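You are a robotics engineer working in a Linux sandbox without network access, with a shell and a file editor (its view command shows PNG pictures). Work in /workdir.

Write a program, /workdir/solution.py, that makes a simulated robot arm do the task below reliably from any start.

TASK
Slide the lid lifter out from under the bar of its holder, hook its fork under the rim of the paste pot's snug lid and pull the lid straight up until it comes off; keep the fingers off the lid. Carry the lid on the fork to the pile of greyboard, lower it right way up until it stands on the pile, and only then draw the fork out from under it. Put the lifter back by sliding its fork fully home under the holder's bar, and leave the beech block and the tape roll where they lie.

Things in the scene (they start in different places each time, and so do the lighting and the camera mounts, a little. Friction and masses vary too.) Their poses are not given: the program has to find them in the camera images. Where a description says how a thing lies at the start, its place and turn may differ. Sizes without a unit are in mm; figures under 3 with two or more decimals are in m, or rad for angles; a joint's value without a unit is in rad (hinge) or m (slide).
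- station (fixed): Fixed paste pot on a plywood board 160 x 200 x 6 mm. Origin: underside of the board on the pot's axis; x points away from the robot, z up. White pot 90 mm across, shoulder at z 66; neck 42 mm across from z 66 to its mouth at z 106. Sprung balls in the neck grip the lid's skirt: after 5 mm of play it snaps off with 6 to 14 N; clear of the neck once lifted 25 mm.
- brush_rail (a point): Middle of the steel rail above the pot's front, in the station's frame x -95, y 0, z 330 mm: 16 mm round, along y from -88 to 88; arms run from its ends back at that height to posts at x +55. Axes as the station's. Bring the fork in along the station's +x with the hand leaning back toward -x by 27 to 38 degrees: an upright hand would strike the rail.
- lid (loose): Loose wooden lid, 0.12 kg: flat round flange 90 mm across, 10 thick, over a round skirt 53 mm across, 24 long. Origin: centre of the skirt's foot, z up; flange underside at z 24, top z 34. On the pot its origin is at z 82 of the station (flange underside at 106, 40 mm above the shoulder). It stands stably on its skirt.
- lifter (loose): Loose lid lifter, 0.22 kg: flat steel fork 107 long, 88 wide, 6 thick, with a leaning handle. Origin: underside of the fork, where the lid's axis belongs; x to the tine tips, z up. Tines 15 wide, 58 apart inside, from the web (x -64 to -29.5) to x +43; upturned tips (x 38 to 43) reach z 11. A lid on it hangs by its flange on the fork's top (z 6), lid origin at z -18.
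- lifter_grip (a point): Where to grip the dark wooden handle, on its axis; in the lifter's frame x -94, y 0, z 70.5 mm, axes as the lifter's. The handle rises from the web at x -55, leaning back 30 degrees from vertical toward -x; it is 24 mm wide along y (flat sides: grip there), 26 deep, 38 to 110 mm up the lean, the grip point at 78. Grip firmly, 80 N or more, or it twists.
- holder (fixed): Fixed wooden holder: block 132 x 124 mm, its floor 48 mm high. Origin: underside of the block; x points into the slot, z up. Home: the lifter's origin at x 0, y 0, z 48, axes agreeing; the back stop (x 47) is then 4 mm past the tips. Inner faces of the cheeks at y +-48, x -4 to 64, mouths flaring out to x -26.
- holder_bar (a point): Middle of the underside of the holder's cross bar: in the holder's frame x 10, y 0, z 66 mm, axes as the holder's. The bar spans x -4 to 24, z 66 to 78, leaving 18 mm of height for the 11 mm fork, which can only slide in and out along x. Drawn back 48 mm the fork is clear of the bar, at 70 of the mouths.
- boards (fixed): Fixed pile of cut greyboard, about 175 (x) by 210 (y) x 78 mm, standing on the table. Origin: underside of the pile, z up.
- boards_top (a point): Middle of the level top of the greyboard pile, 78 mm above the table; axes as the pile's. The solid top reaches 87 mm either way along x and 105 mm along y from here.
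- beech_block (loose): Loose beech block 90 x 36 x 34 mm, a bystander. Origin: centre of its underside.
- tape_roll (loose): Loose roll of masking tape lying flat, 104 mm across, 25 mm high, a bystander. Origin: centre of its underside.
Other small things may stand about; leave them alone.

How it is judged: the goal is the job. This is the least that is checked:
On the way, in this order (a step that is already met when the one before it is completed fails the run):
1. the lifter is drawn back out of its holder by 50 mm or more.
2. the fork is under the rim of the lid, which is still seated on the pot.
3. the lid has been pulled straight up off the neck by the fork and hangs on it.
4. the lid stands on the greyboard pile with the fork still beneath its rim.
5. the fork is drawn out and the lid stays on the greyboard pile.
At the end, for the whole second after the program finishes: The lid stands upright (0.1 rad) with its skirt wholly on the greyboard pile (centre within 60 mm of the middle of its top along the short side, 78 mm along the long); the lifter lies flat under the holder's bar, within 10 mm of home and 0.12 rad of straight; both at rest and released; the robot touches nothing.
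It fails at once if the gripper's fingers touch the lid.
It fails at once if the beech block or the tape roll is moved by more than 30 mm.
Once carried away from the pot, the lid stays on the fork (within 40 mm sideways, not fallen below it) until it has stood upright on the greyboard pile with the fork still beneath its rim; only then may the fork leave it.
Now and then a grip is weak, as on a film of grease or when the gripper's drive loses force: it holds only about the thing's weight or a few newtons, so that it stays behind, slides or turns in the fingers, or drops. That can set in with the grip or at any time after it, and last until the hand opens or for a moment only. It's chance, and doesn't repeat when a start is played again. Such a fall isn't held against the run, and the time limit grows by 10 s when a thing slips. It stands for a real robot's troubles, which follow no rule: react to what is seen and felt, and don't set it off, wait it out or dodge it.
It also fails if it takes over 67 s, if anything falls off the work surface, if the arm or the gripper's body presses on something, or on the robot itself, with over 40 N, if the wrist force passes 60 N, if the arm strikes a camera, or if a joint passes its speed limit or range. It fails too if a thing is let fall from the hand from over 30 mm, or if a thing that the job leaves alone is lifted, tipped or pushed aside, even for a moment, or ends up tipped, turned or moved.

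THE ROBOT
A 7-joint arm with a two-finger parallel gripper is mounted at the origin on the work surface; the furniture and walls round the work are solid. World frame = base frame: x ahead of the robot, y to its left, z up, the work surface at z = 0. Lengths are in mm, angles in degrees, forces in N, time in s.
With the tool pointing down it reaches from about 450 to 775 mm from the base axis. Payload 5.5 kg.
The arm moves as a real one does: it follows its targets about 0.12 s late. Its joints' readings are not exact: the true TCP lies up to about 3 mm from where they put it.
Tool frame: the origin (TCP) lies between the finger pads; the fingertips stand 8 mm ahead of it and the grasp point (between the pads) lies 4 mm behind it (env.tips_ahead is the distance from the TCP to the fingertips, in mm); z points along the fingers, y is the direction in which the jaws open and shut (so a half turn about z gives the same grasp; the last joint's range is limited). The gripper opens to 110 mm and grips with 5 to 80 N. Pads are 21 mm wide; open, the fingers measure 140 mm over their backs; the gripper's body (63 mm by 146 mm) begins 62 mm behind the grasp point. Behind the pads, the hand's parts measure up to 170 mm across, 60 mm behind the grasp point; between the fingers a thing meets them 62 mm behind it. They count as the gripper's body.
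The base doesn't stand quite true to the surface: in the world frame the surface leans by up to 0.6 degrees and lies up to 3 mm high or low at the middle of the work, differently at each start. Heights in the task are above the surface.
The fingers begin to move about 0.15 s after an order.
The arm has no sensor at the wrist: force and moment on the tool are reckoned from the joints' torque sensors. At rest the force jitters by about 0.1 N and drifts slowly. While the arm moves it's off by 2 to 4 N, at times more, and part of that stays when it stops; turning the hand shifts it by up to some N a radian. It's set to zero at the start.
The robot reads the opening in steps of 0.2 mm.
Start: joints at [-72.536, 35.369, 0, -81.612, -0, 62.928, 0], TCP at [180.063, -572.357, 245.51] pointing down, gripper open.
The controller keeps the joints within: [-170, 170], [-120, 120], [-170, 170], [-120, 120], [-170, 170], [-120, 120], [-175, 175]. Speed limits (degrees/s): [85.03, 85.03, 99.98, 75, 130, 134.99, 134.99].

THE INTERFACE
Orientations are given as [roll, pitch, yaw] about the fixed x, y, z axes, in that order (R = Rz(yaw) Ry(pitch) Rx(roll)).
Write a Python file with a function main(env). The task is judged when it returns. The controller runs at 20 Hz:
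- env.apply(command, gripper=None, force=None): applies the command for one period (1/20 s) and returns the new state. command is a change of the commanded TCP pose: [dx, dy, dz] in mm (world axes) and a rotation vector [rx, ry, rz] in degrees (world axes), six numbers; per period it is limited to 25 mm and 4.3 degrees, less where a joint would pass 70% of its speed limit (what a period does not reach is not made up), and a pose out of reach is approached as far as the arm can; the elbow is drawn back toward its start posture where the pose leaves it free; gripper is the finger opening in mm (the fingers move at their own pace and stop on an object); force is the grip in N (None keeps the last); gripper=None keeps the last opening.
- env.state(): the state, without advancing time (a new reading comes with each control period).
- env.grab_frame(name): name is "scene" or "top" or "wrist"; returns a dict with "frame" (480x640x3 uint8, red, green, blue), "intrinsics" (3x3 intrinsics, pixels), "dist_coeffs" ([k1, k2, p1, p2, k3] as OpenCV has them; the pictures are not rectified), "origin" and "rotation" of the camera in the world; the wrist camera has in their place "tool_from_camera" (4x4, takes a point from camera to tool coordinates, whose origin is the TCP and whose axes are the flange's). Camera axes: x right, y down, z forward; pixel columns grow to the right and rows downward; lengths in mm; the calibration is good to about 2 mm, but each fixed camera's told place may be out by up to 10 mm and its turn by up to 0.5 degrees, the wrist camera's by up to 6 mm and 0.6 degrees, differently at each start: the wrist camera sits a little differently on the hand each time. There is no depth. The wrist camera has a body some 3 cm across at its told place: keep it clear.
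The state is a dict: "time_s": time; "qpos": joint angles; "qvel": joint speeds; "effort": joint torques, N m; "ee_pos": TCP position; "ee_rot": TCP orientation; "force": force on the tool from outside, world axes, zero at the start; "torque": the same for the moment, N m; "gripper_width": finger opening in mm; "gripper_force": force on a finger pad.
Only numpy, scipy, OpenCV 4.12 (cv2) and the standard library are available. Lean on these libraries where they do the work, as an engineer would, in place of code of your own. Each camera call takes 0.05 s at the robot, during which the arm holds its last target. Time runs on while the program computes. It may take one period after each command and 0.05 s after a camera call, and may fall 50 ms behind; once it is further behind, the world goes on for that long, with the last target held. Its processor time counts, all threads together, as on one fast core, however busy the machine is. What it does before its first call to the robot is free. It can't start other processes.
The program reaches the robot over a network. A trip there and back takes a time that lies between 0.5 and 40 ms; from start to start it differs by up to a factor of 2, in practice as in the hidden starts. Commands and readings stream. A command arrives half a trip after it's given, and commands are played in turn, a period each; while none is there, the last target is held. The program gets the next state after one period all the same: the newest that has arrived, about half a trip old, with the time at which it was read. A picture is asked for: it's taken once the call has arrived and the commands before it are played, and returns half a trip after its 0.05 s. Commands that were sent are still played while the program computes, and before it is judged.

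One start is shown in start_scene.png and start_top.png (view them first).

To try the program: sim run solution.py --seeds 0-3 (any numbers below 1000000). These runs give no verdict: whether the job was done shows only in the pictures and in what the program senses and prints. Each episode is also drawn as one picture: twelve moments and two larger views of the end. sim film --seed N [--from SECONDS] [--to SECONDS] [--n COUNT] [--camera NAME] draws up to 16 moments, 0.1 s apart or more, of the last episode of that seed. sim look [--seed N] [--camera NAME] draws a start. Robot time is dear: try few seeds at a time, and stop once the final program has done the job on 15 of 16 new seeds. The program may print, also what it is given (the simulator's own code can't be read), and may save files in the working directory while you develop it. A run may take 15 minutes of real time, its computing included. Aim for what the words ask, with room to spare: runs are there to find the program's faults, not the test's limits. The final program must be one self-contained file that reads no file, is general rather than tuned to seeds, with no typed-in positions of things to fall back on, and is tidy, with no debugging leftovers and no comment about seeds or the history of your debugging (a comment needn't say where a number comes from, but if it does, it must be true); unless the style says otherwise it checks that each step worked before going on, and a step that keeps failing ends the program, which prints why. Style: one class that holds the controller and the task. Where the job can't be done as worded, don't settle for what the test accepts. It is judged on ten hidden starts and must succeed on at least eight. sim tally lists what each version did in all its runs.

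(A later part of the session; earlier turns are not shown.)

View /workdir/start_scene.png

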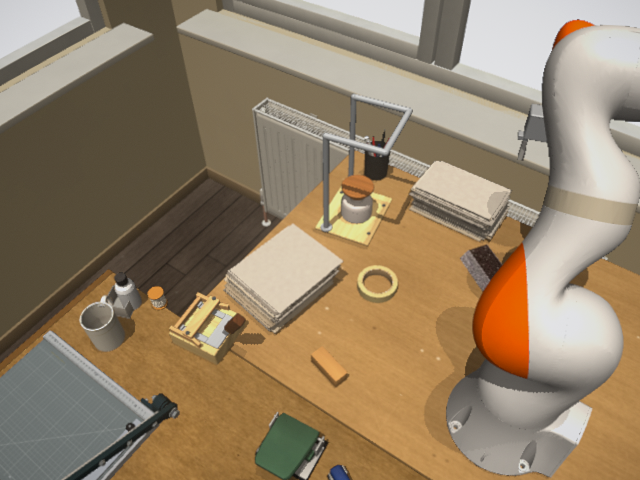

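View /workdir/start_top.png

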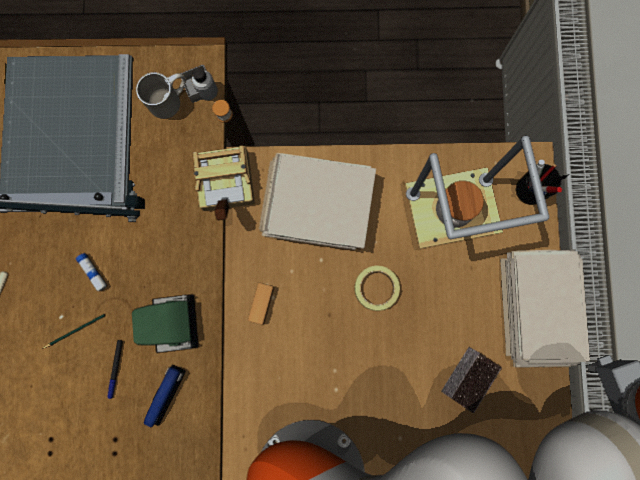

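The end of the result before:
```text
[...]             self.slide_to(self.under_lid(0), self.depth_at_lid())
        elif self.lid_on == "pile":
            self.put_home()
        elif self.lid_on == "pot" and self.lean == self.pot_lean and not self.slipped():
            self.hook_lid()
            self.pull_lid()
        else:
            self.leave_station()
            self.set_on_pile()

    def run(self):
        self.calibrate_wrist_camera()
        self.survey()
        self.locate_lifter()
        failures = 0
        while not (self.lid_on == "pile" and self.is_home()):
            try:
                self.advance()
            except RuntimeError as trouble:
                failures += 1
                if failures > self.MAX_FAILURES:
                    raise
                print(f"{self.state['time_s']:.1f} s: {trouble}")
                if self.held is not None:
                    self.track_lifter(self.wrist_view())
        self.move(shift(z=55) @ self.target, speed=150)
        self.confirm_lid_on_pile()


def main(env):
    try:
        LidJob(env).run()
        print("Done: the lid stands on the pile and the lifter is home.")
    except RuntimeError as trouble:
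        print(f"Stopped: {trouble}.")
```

```bash
cd /workdir && sim run solution.py --seeds 104-109
```

```text
seed 104: ran (41.58 s, 0.12 s of it while the program computed)
  peaks (forces smoothed over 0.04 s; joint_speed as a share of its limit): {'wrist_N': 22.23, 'joint_speed': 0.57}
  printed:
    35.7 s: the grip has lost force
    Done: the lid stands on the pile and the lifter is home.
seed 105: ran (46.54 s, 0.11 s of it while the program computed)
  peaks (forces smoothed over 0.04 s; joint_speed as a share of its limit): {'wrist_N': 14.2, 'joint_speed': 0.69}
  printed:
    Done: the lid stands on the pile and the lifter is home.
seed 106: ran (41.92 s, 0.08 s of it while the program computed)
  peaks (forces smoothed over 0.04 s; joint_speed as a share of its limit): {'wrist_N': 15.43, 'joint_speed': 0.6}
  printed:
    Done: the lid stands on the pile and the lifter is home.
seed 107: ran (44.77 s, 0.12 s of it while the program computed)
  peaks (forces smoothed over 0.04 s; joint_speed as a share of its limit): {'wrist_N': 13.24, 'joint_speed': 0.7}
  printed:
    Done: the lid stands on the pile and the lifter is home.
seed 108: ran (43.83 s, 0.17 s of it while the program computed)
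  peaks (forces smoothed over 0.04 s; joint_speed as a share of its limit): {'wrist_N': 11.28, 'joint_speed': 0.69}
  printed:
    Done: the lid stands on the pile and the lifter is home.
seed 109: ran (43.48 s, 0.08 s of it while the program computed)
  peaks (forces smoothed over 0.04 s; joint_speed as a share of its limit): {'wrist_N': 18.01, 'joint_speed': 0.59}
  printed:
    Done: the lid stands on the pile and the lifter is home.
seed 104 drawn, picture: /workdir/pics/film_60_104.png
seed 105 drawn, picture: /workdir/pics/film_60_105.png
seed 106 drawn, picture: /workdir/pics/film_60_106.png
seed 107 drawn, picture: /workdir/pics/film_60_107.png
seed 108 drawn, picture: /workdir/pics/film_60_108.png
seed 109 drawn, picture: /workdir/pics/film_60_109.png
6 run
```

```bash
cd /workdir && python3 -c "
import cv2,numpy as np
ims=[cv2.imread(f'pics/film_60_{s}.png')[675:] for s in range(104,110)]
ims=[cv2.resize(i,None,fx=.75,fy=.75,interpolation=cv2.INTER_AREA) for i in ims]
cv2.imwrite('m.png',np.vstack([np.hstack(ims[i:i+2]) for i in (0,2,4)]))"
```

View /workdir/m.png

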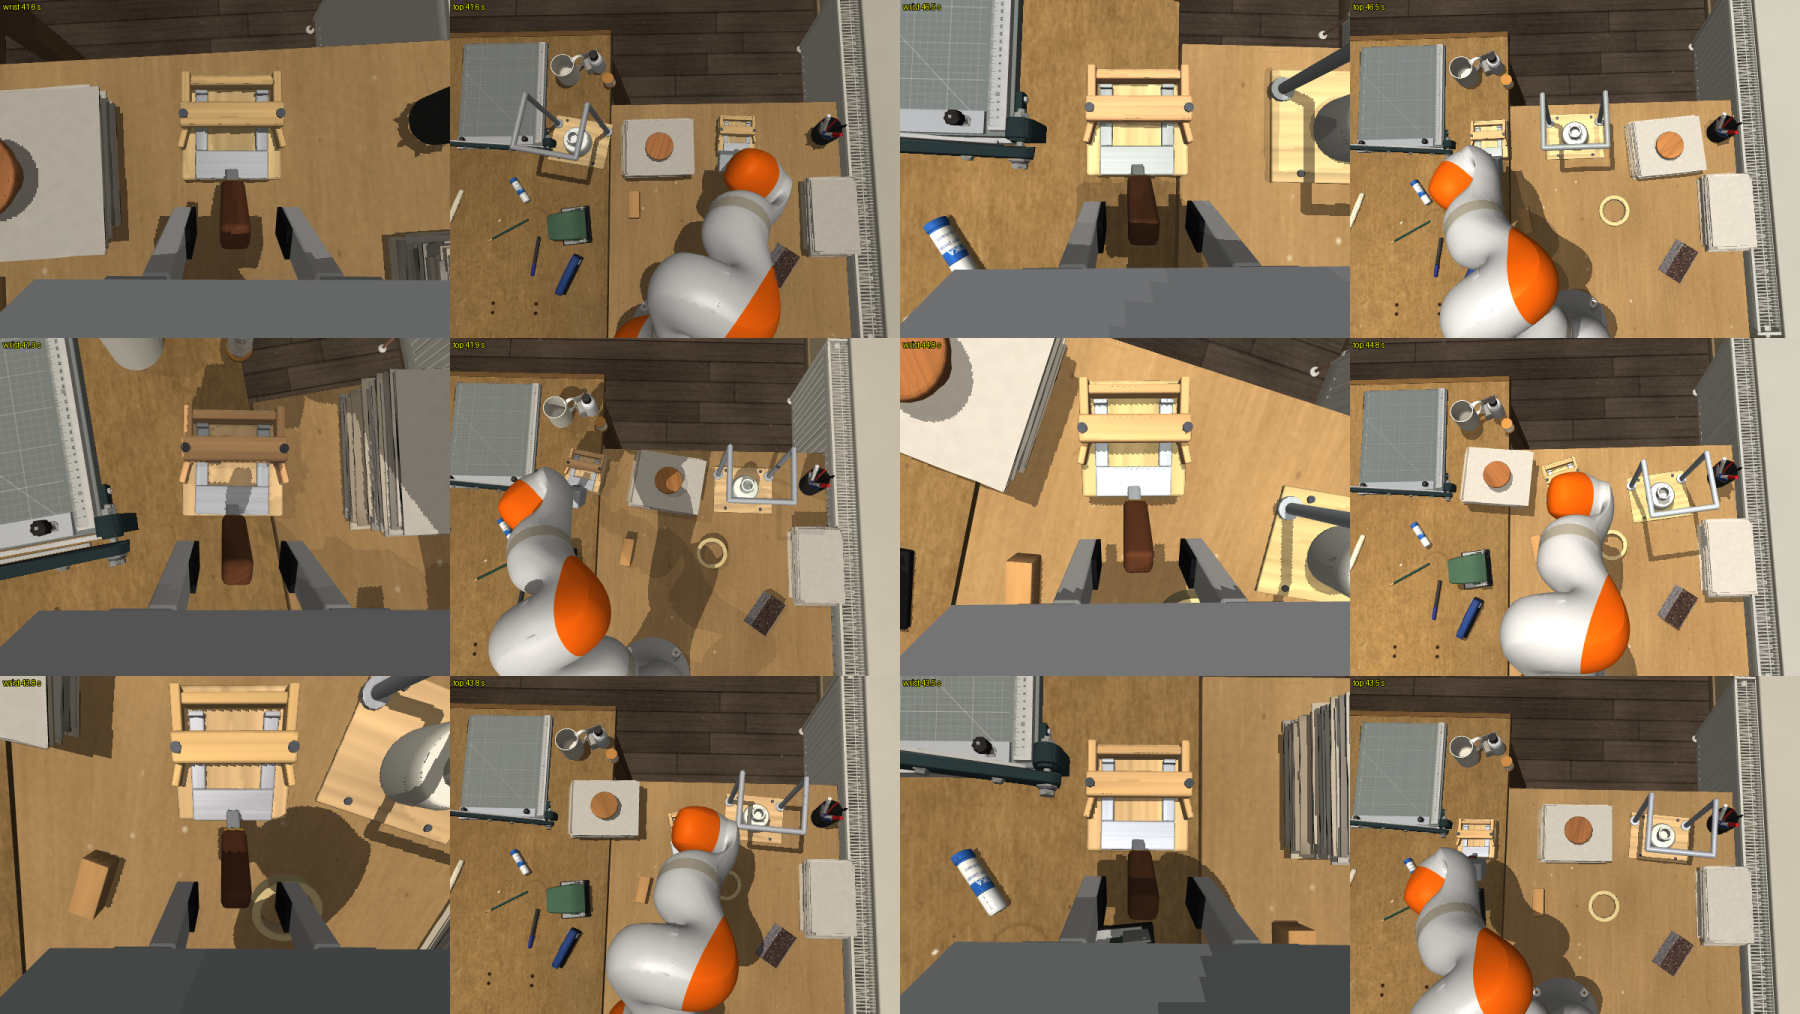

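```bash
cd /workdir && sim run solution.py --seeds 110-115 && python3 -c "
import cv2,numpy as np,glob
ims=[cv2.imread(sorted(glob.glob(f'pics/film_*_{s}.png'))[-1])[675:] for s in range(110,116)]
ims=[cv2.resize(i,None,fx=.75,fy=.75,interpolation=cv2.INTER_AREA) for i in ims]
cv2.imwrite('m.png',np.vstack([np.hstack(ims[i:i+2]) for i in (0,2,4)]))"
```

View /workdir/m.png

```text
seed 110: ran (43.31 s, 0.11 s of it while the program computed)
  peaks (forces smoothed over 0.04 s; joint_speed as a share of its limit): {'wrist_N': 15.48, 'joint_speed': 0.62}
  printed:
    Done: the lid stands on the pile and the lifter is home.
seed 111: ran (43.72 s, 0.09 s of it while the program computed)
  peaks (forces smoothed over 0.04 s; joint_speed as a share of its limit): {'wrist_N': 19.11, 'joint_speed': 0.67}
  printed:
    Done: the lid stands on the pile and the lifter is home.
seed 112: ran (42.36 s, 0.07 s of it while the program computed)
  peaks (forces smoothed over 0.04 s; joint_speed as a share of its limit): {'wrist_N': 17.34, 'joint_speed': 0.68}
  printed:
    Done: the lid stands on the pile and the lifter is home.
seed 113: ran (44.54 s, 0.08 s of it while the program computed)
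  peaks (forces smoothed over 0.04 s; joint_speed as a share of its limit): {'wrist_N': 15.74, 'joint_speed': 0.65}
  printed:
    Done: the lid stands on the pile and the lifter is home.
seed 114: ran (49.83 s, 0.15 s of it while the program computed)
  peaks (forces smoothed over 0.04 s; joint_speed as a share of its limit): {'wrist_N': 13.41, 'joint_speed': 0.66}
  printed:
    18.2 s: the grip has lost force
    Done: the lid stands on the pile and the lifter is home.
seed 115: ran (56.08 s, 0.18 s of it while the program computed)
  peaks (forces smoothed over 0.04 s; joint_speed as a share of its limit): {'wrist_N': 21.99, 'joint_speed': 0.69}
  printed:
    17.1 s: the grip has lost force
    37.5 s: the grip has lost force
    Done: the lid stands on the pile and the lifter is home.
seed 110 drawn, picture: /workdir/pics/film_66_110.png
seed 111 drawn, picture: /workdir/pics/film_66_111.png
seed 112 drawn, picture: /workdir/pics/film_66_112.png
seed 113 drawn, picture: /workdir/pics/film_66_113.png
seed 114 drawn, picture: /workdir/pics/film_66_114.png
seed 115 drawn, picture: /workdir/pics/film_66_115.png
6 run
```

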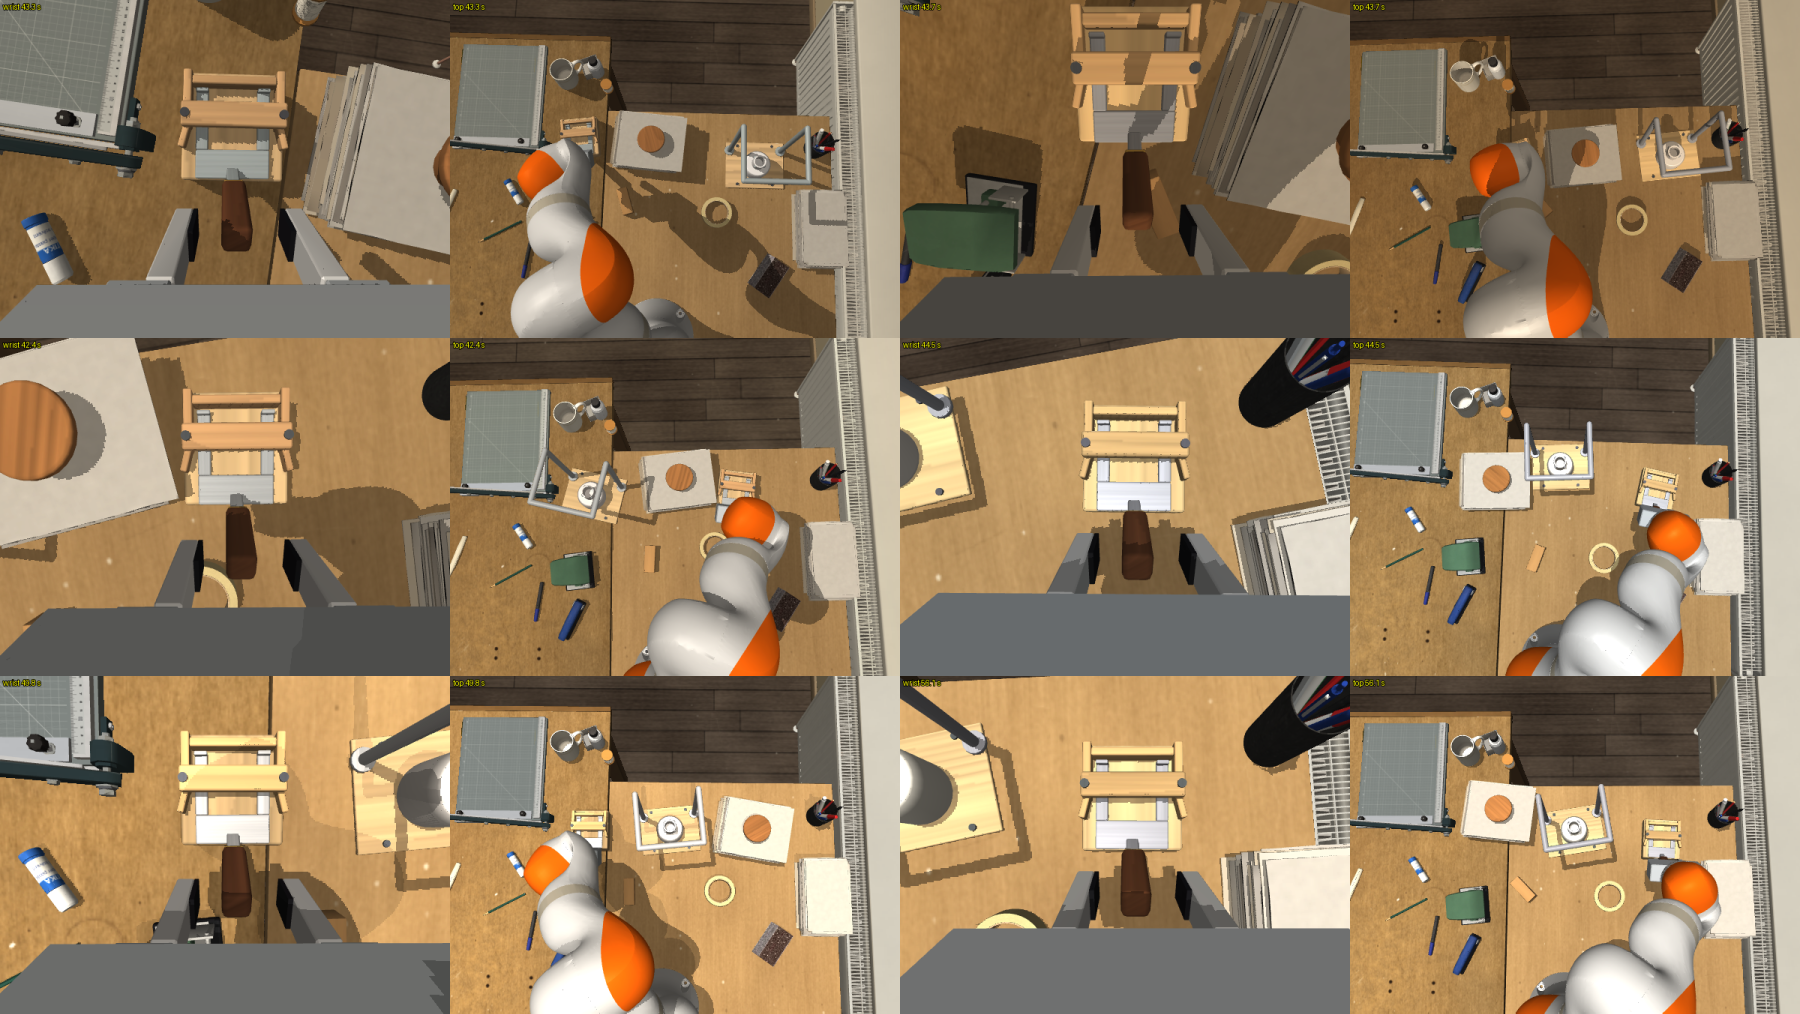

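```bash
cd /workdir && sim film --seed 115 --from 15 --to 45 --n 16 --camera wrist; sim film --seed 104 --from 33.5 --to 41 --n 12 --camera wrist; sim film --seed 103 --from 28 --to 40 --n 12 --camera wrist; sim film --seed 114 --from 16 --to 25 --n 8 --camera wrist;  sim film --seed 101 --from 14 --to 19 --n 8 --camera wrist; sim tally | tail -30; cmp cur.py solution.py
```

```text
picture: /workdir/pics/part_4_115.png
picture: /workdir/pics/part_5_104.png
picture: /workdir/pics/part_6_103.png
picture: /workdir/pics/part_7_114.png
picture: /workdir/pics/part_8_101.png
versions 1-17: 39 runs
version 18, inj_6.py: 1 runs, on seeds 6; peak wrist force 18 N, highest fall 1 mm, largest shift of a thing to be left alone 0 mm
version 19, inj_5.py: 1 runs, on seeds 5; peak wrist force 10 N, highest fall 0 mm, largest shift of a thing to be left alone 0 mm
version 20, inj_10.py: 1 runs, on seeds 10; peak wrist force 14 N, highest fall 1 mm, largest shift of a thing to be left alone 0 mm
version 21, inj_9.py: 1 runs, on seeds 9; peak wrist force 21 N, highest fall 1 mm, largest shift of a thing to be left alone 0 mm
version 22, inj_8.py: 1 runs, on seeds 8; peak wrist force 11 N, highest fall 6 mm, largest shift of a thing to be left alone 0 mm
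version 23, inj_0.py: 1 runs, on seeds 0; peak wrist force 14 N, highest fall 11 mm, largest shift of a thing to be left alone 0 mm
version 24, inj_5.py: 1 runs, on seeds 5; peak wrist force 11 N, highest fall 1 mm, largest shift of a thing to be left alone 0 mm
version 25, inj_2.py: 1 runs, on seeds 2; peak wrist force 19 N, highest fall 101 mm, largest shift of a thing to be left alone 20 mm
version 26, inj_4.py: 1 runs, on seeds 4; peak wrist force 17 N, highest fall 21 mm, largest shift of a thing to be left alone 0 mm
version 27, inj_0.py: 1 runs, on seeds 0; peak wrist force 12 N, highest fall 1 mm, largest shift of a thing to be left alone 0 mm
version 28, inj_4.py: 1 runs, on seeds 4; peak wrist force 12 N, highest fall 1 mm, largest shift of a thing to be left alone 0 mm
version 29, solution.py as it stands: 16 runs, on seeds 100-115; peak wrist force 22 N, highest fall 1 mm, largest shift of a thing to be left alone 0 mm
```

View /workdir/pics/part_4_115.png

View /workdir/pics/part_5_104.png

View /workdir/pics/part_6_103.png

```bash
cd /workdir && tail -8 inj_2.py; grep -n "drop\|weak" inj_2.py | tail -8
```

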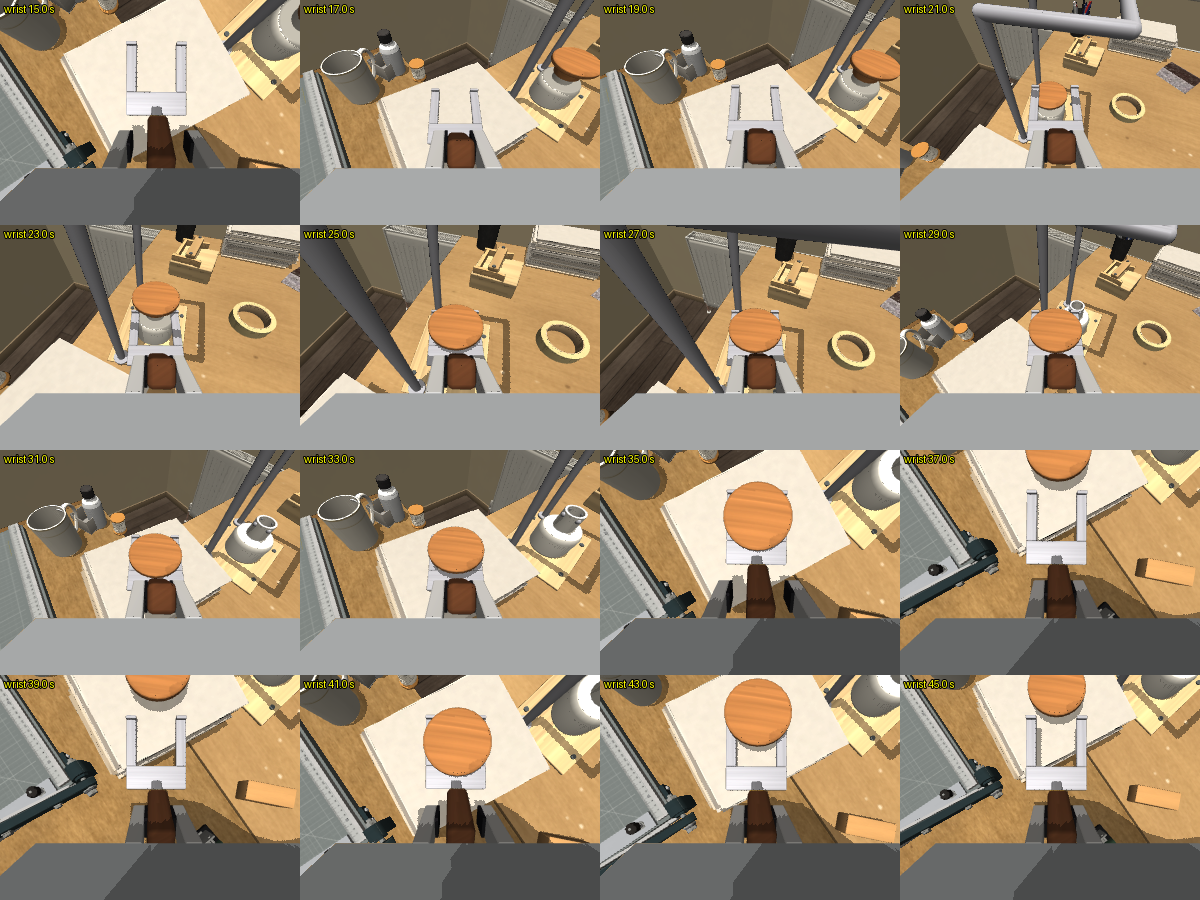

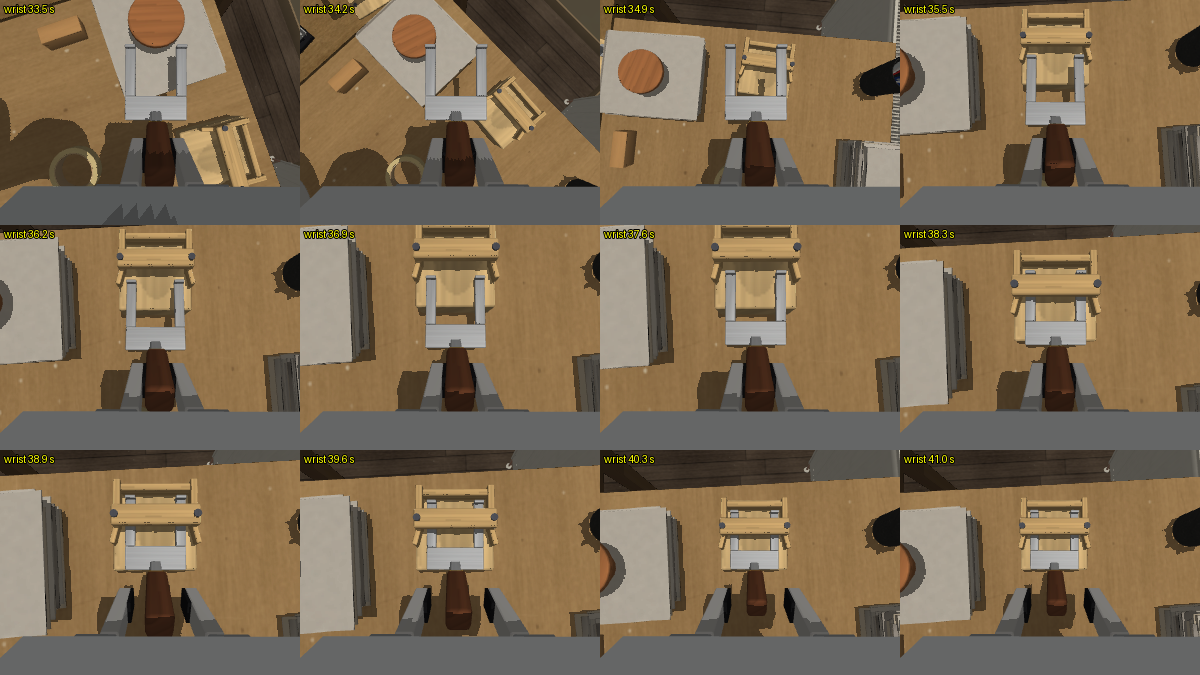

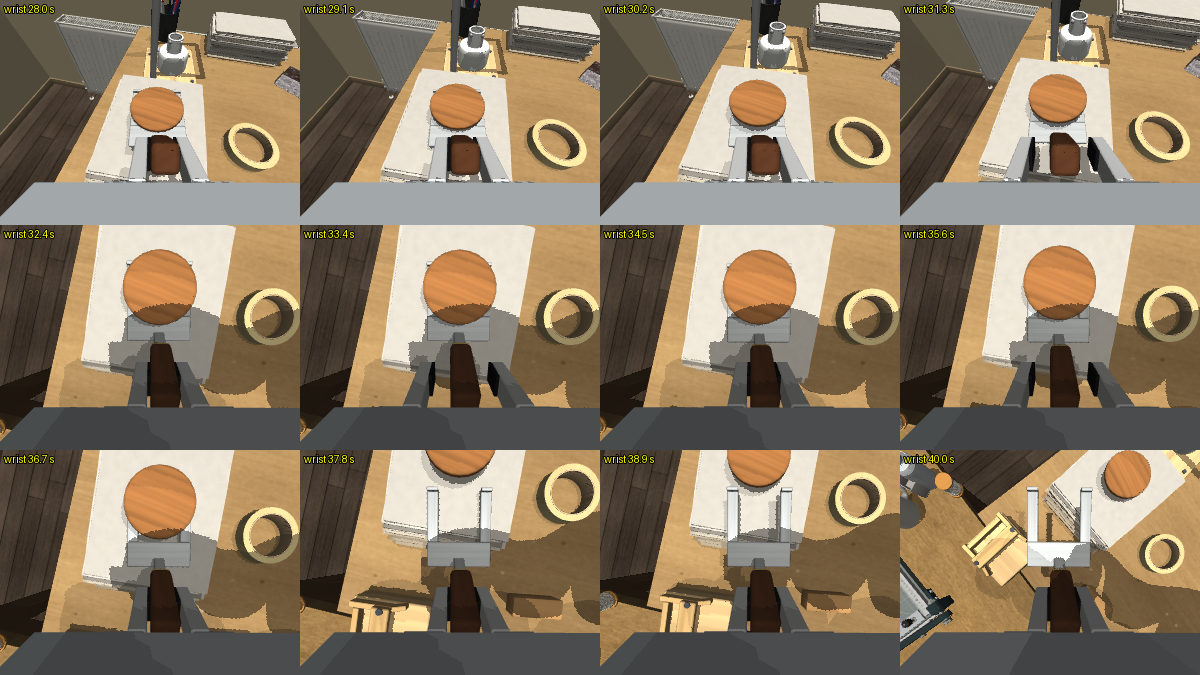

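```text
            last.clear()
            try: super().confirm_lid_on_pile()
            finally: print('final lid',[round(float(q),2) for t,q in last],(inv(s.pile)@s.lid)[:3,3],'home',_six(inv(s.holder@HOME)@s.loose))
    j=J(r)
    try: j.run()
    except Exception: traceback.print_exc(limit=-4,file=__import__('sys').stdout);[r.grab_frame(n) for n in('wrist','top','scene')]
    print('end',j.state['time_s'],[getattr(j,a,None) for a in('holder_lean','pot_lean','pot_heading')],_six(j.station)[[0,1,5]])
    fn=f'data/r_{time.time():.3f}.pkl';print(fn);pickle.dump((r.log,r.shots,notes),open(fn,'wb'))
589:        self.loose = self.seen("dropped lifter", result, 0.6)
618:        was_weak, self.weak = self.weak, self.state["gripper_force"] < 0.7 * self.FIRM_GRIP
619:        if self.weak and not was_weak and self.grip_force == self.FIRM_GRIP and self.lid_on != "fork":
644:        """Whether the grip is weak, or the lifter has moved more in it than the hand can make up for."""
645:        return self.weak or not -4 < self.droop() < 8 or distance(self.held @ GRIP_POINT, np.eye(4)) > 9
729:        self.held, self.weak = inv(self.hand()) @ lifter, False
937:FAULT=('drop',17.5,.4)
949:                if FAULT[0]=='weak': k['force']=FAULT[2]
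```

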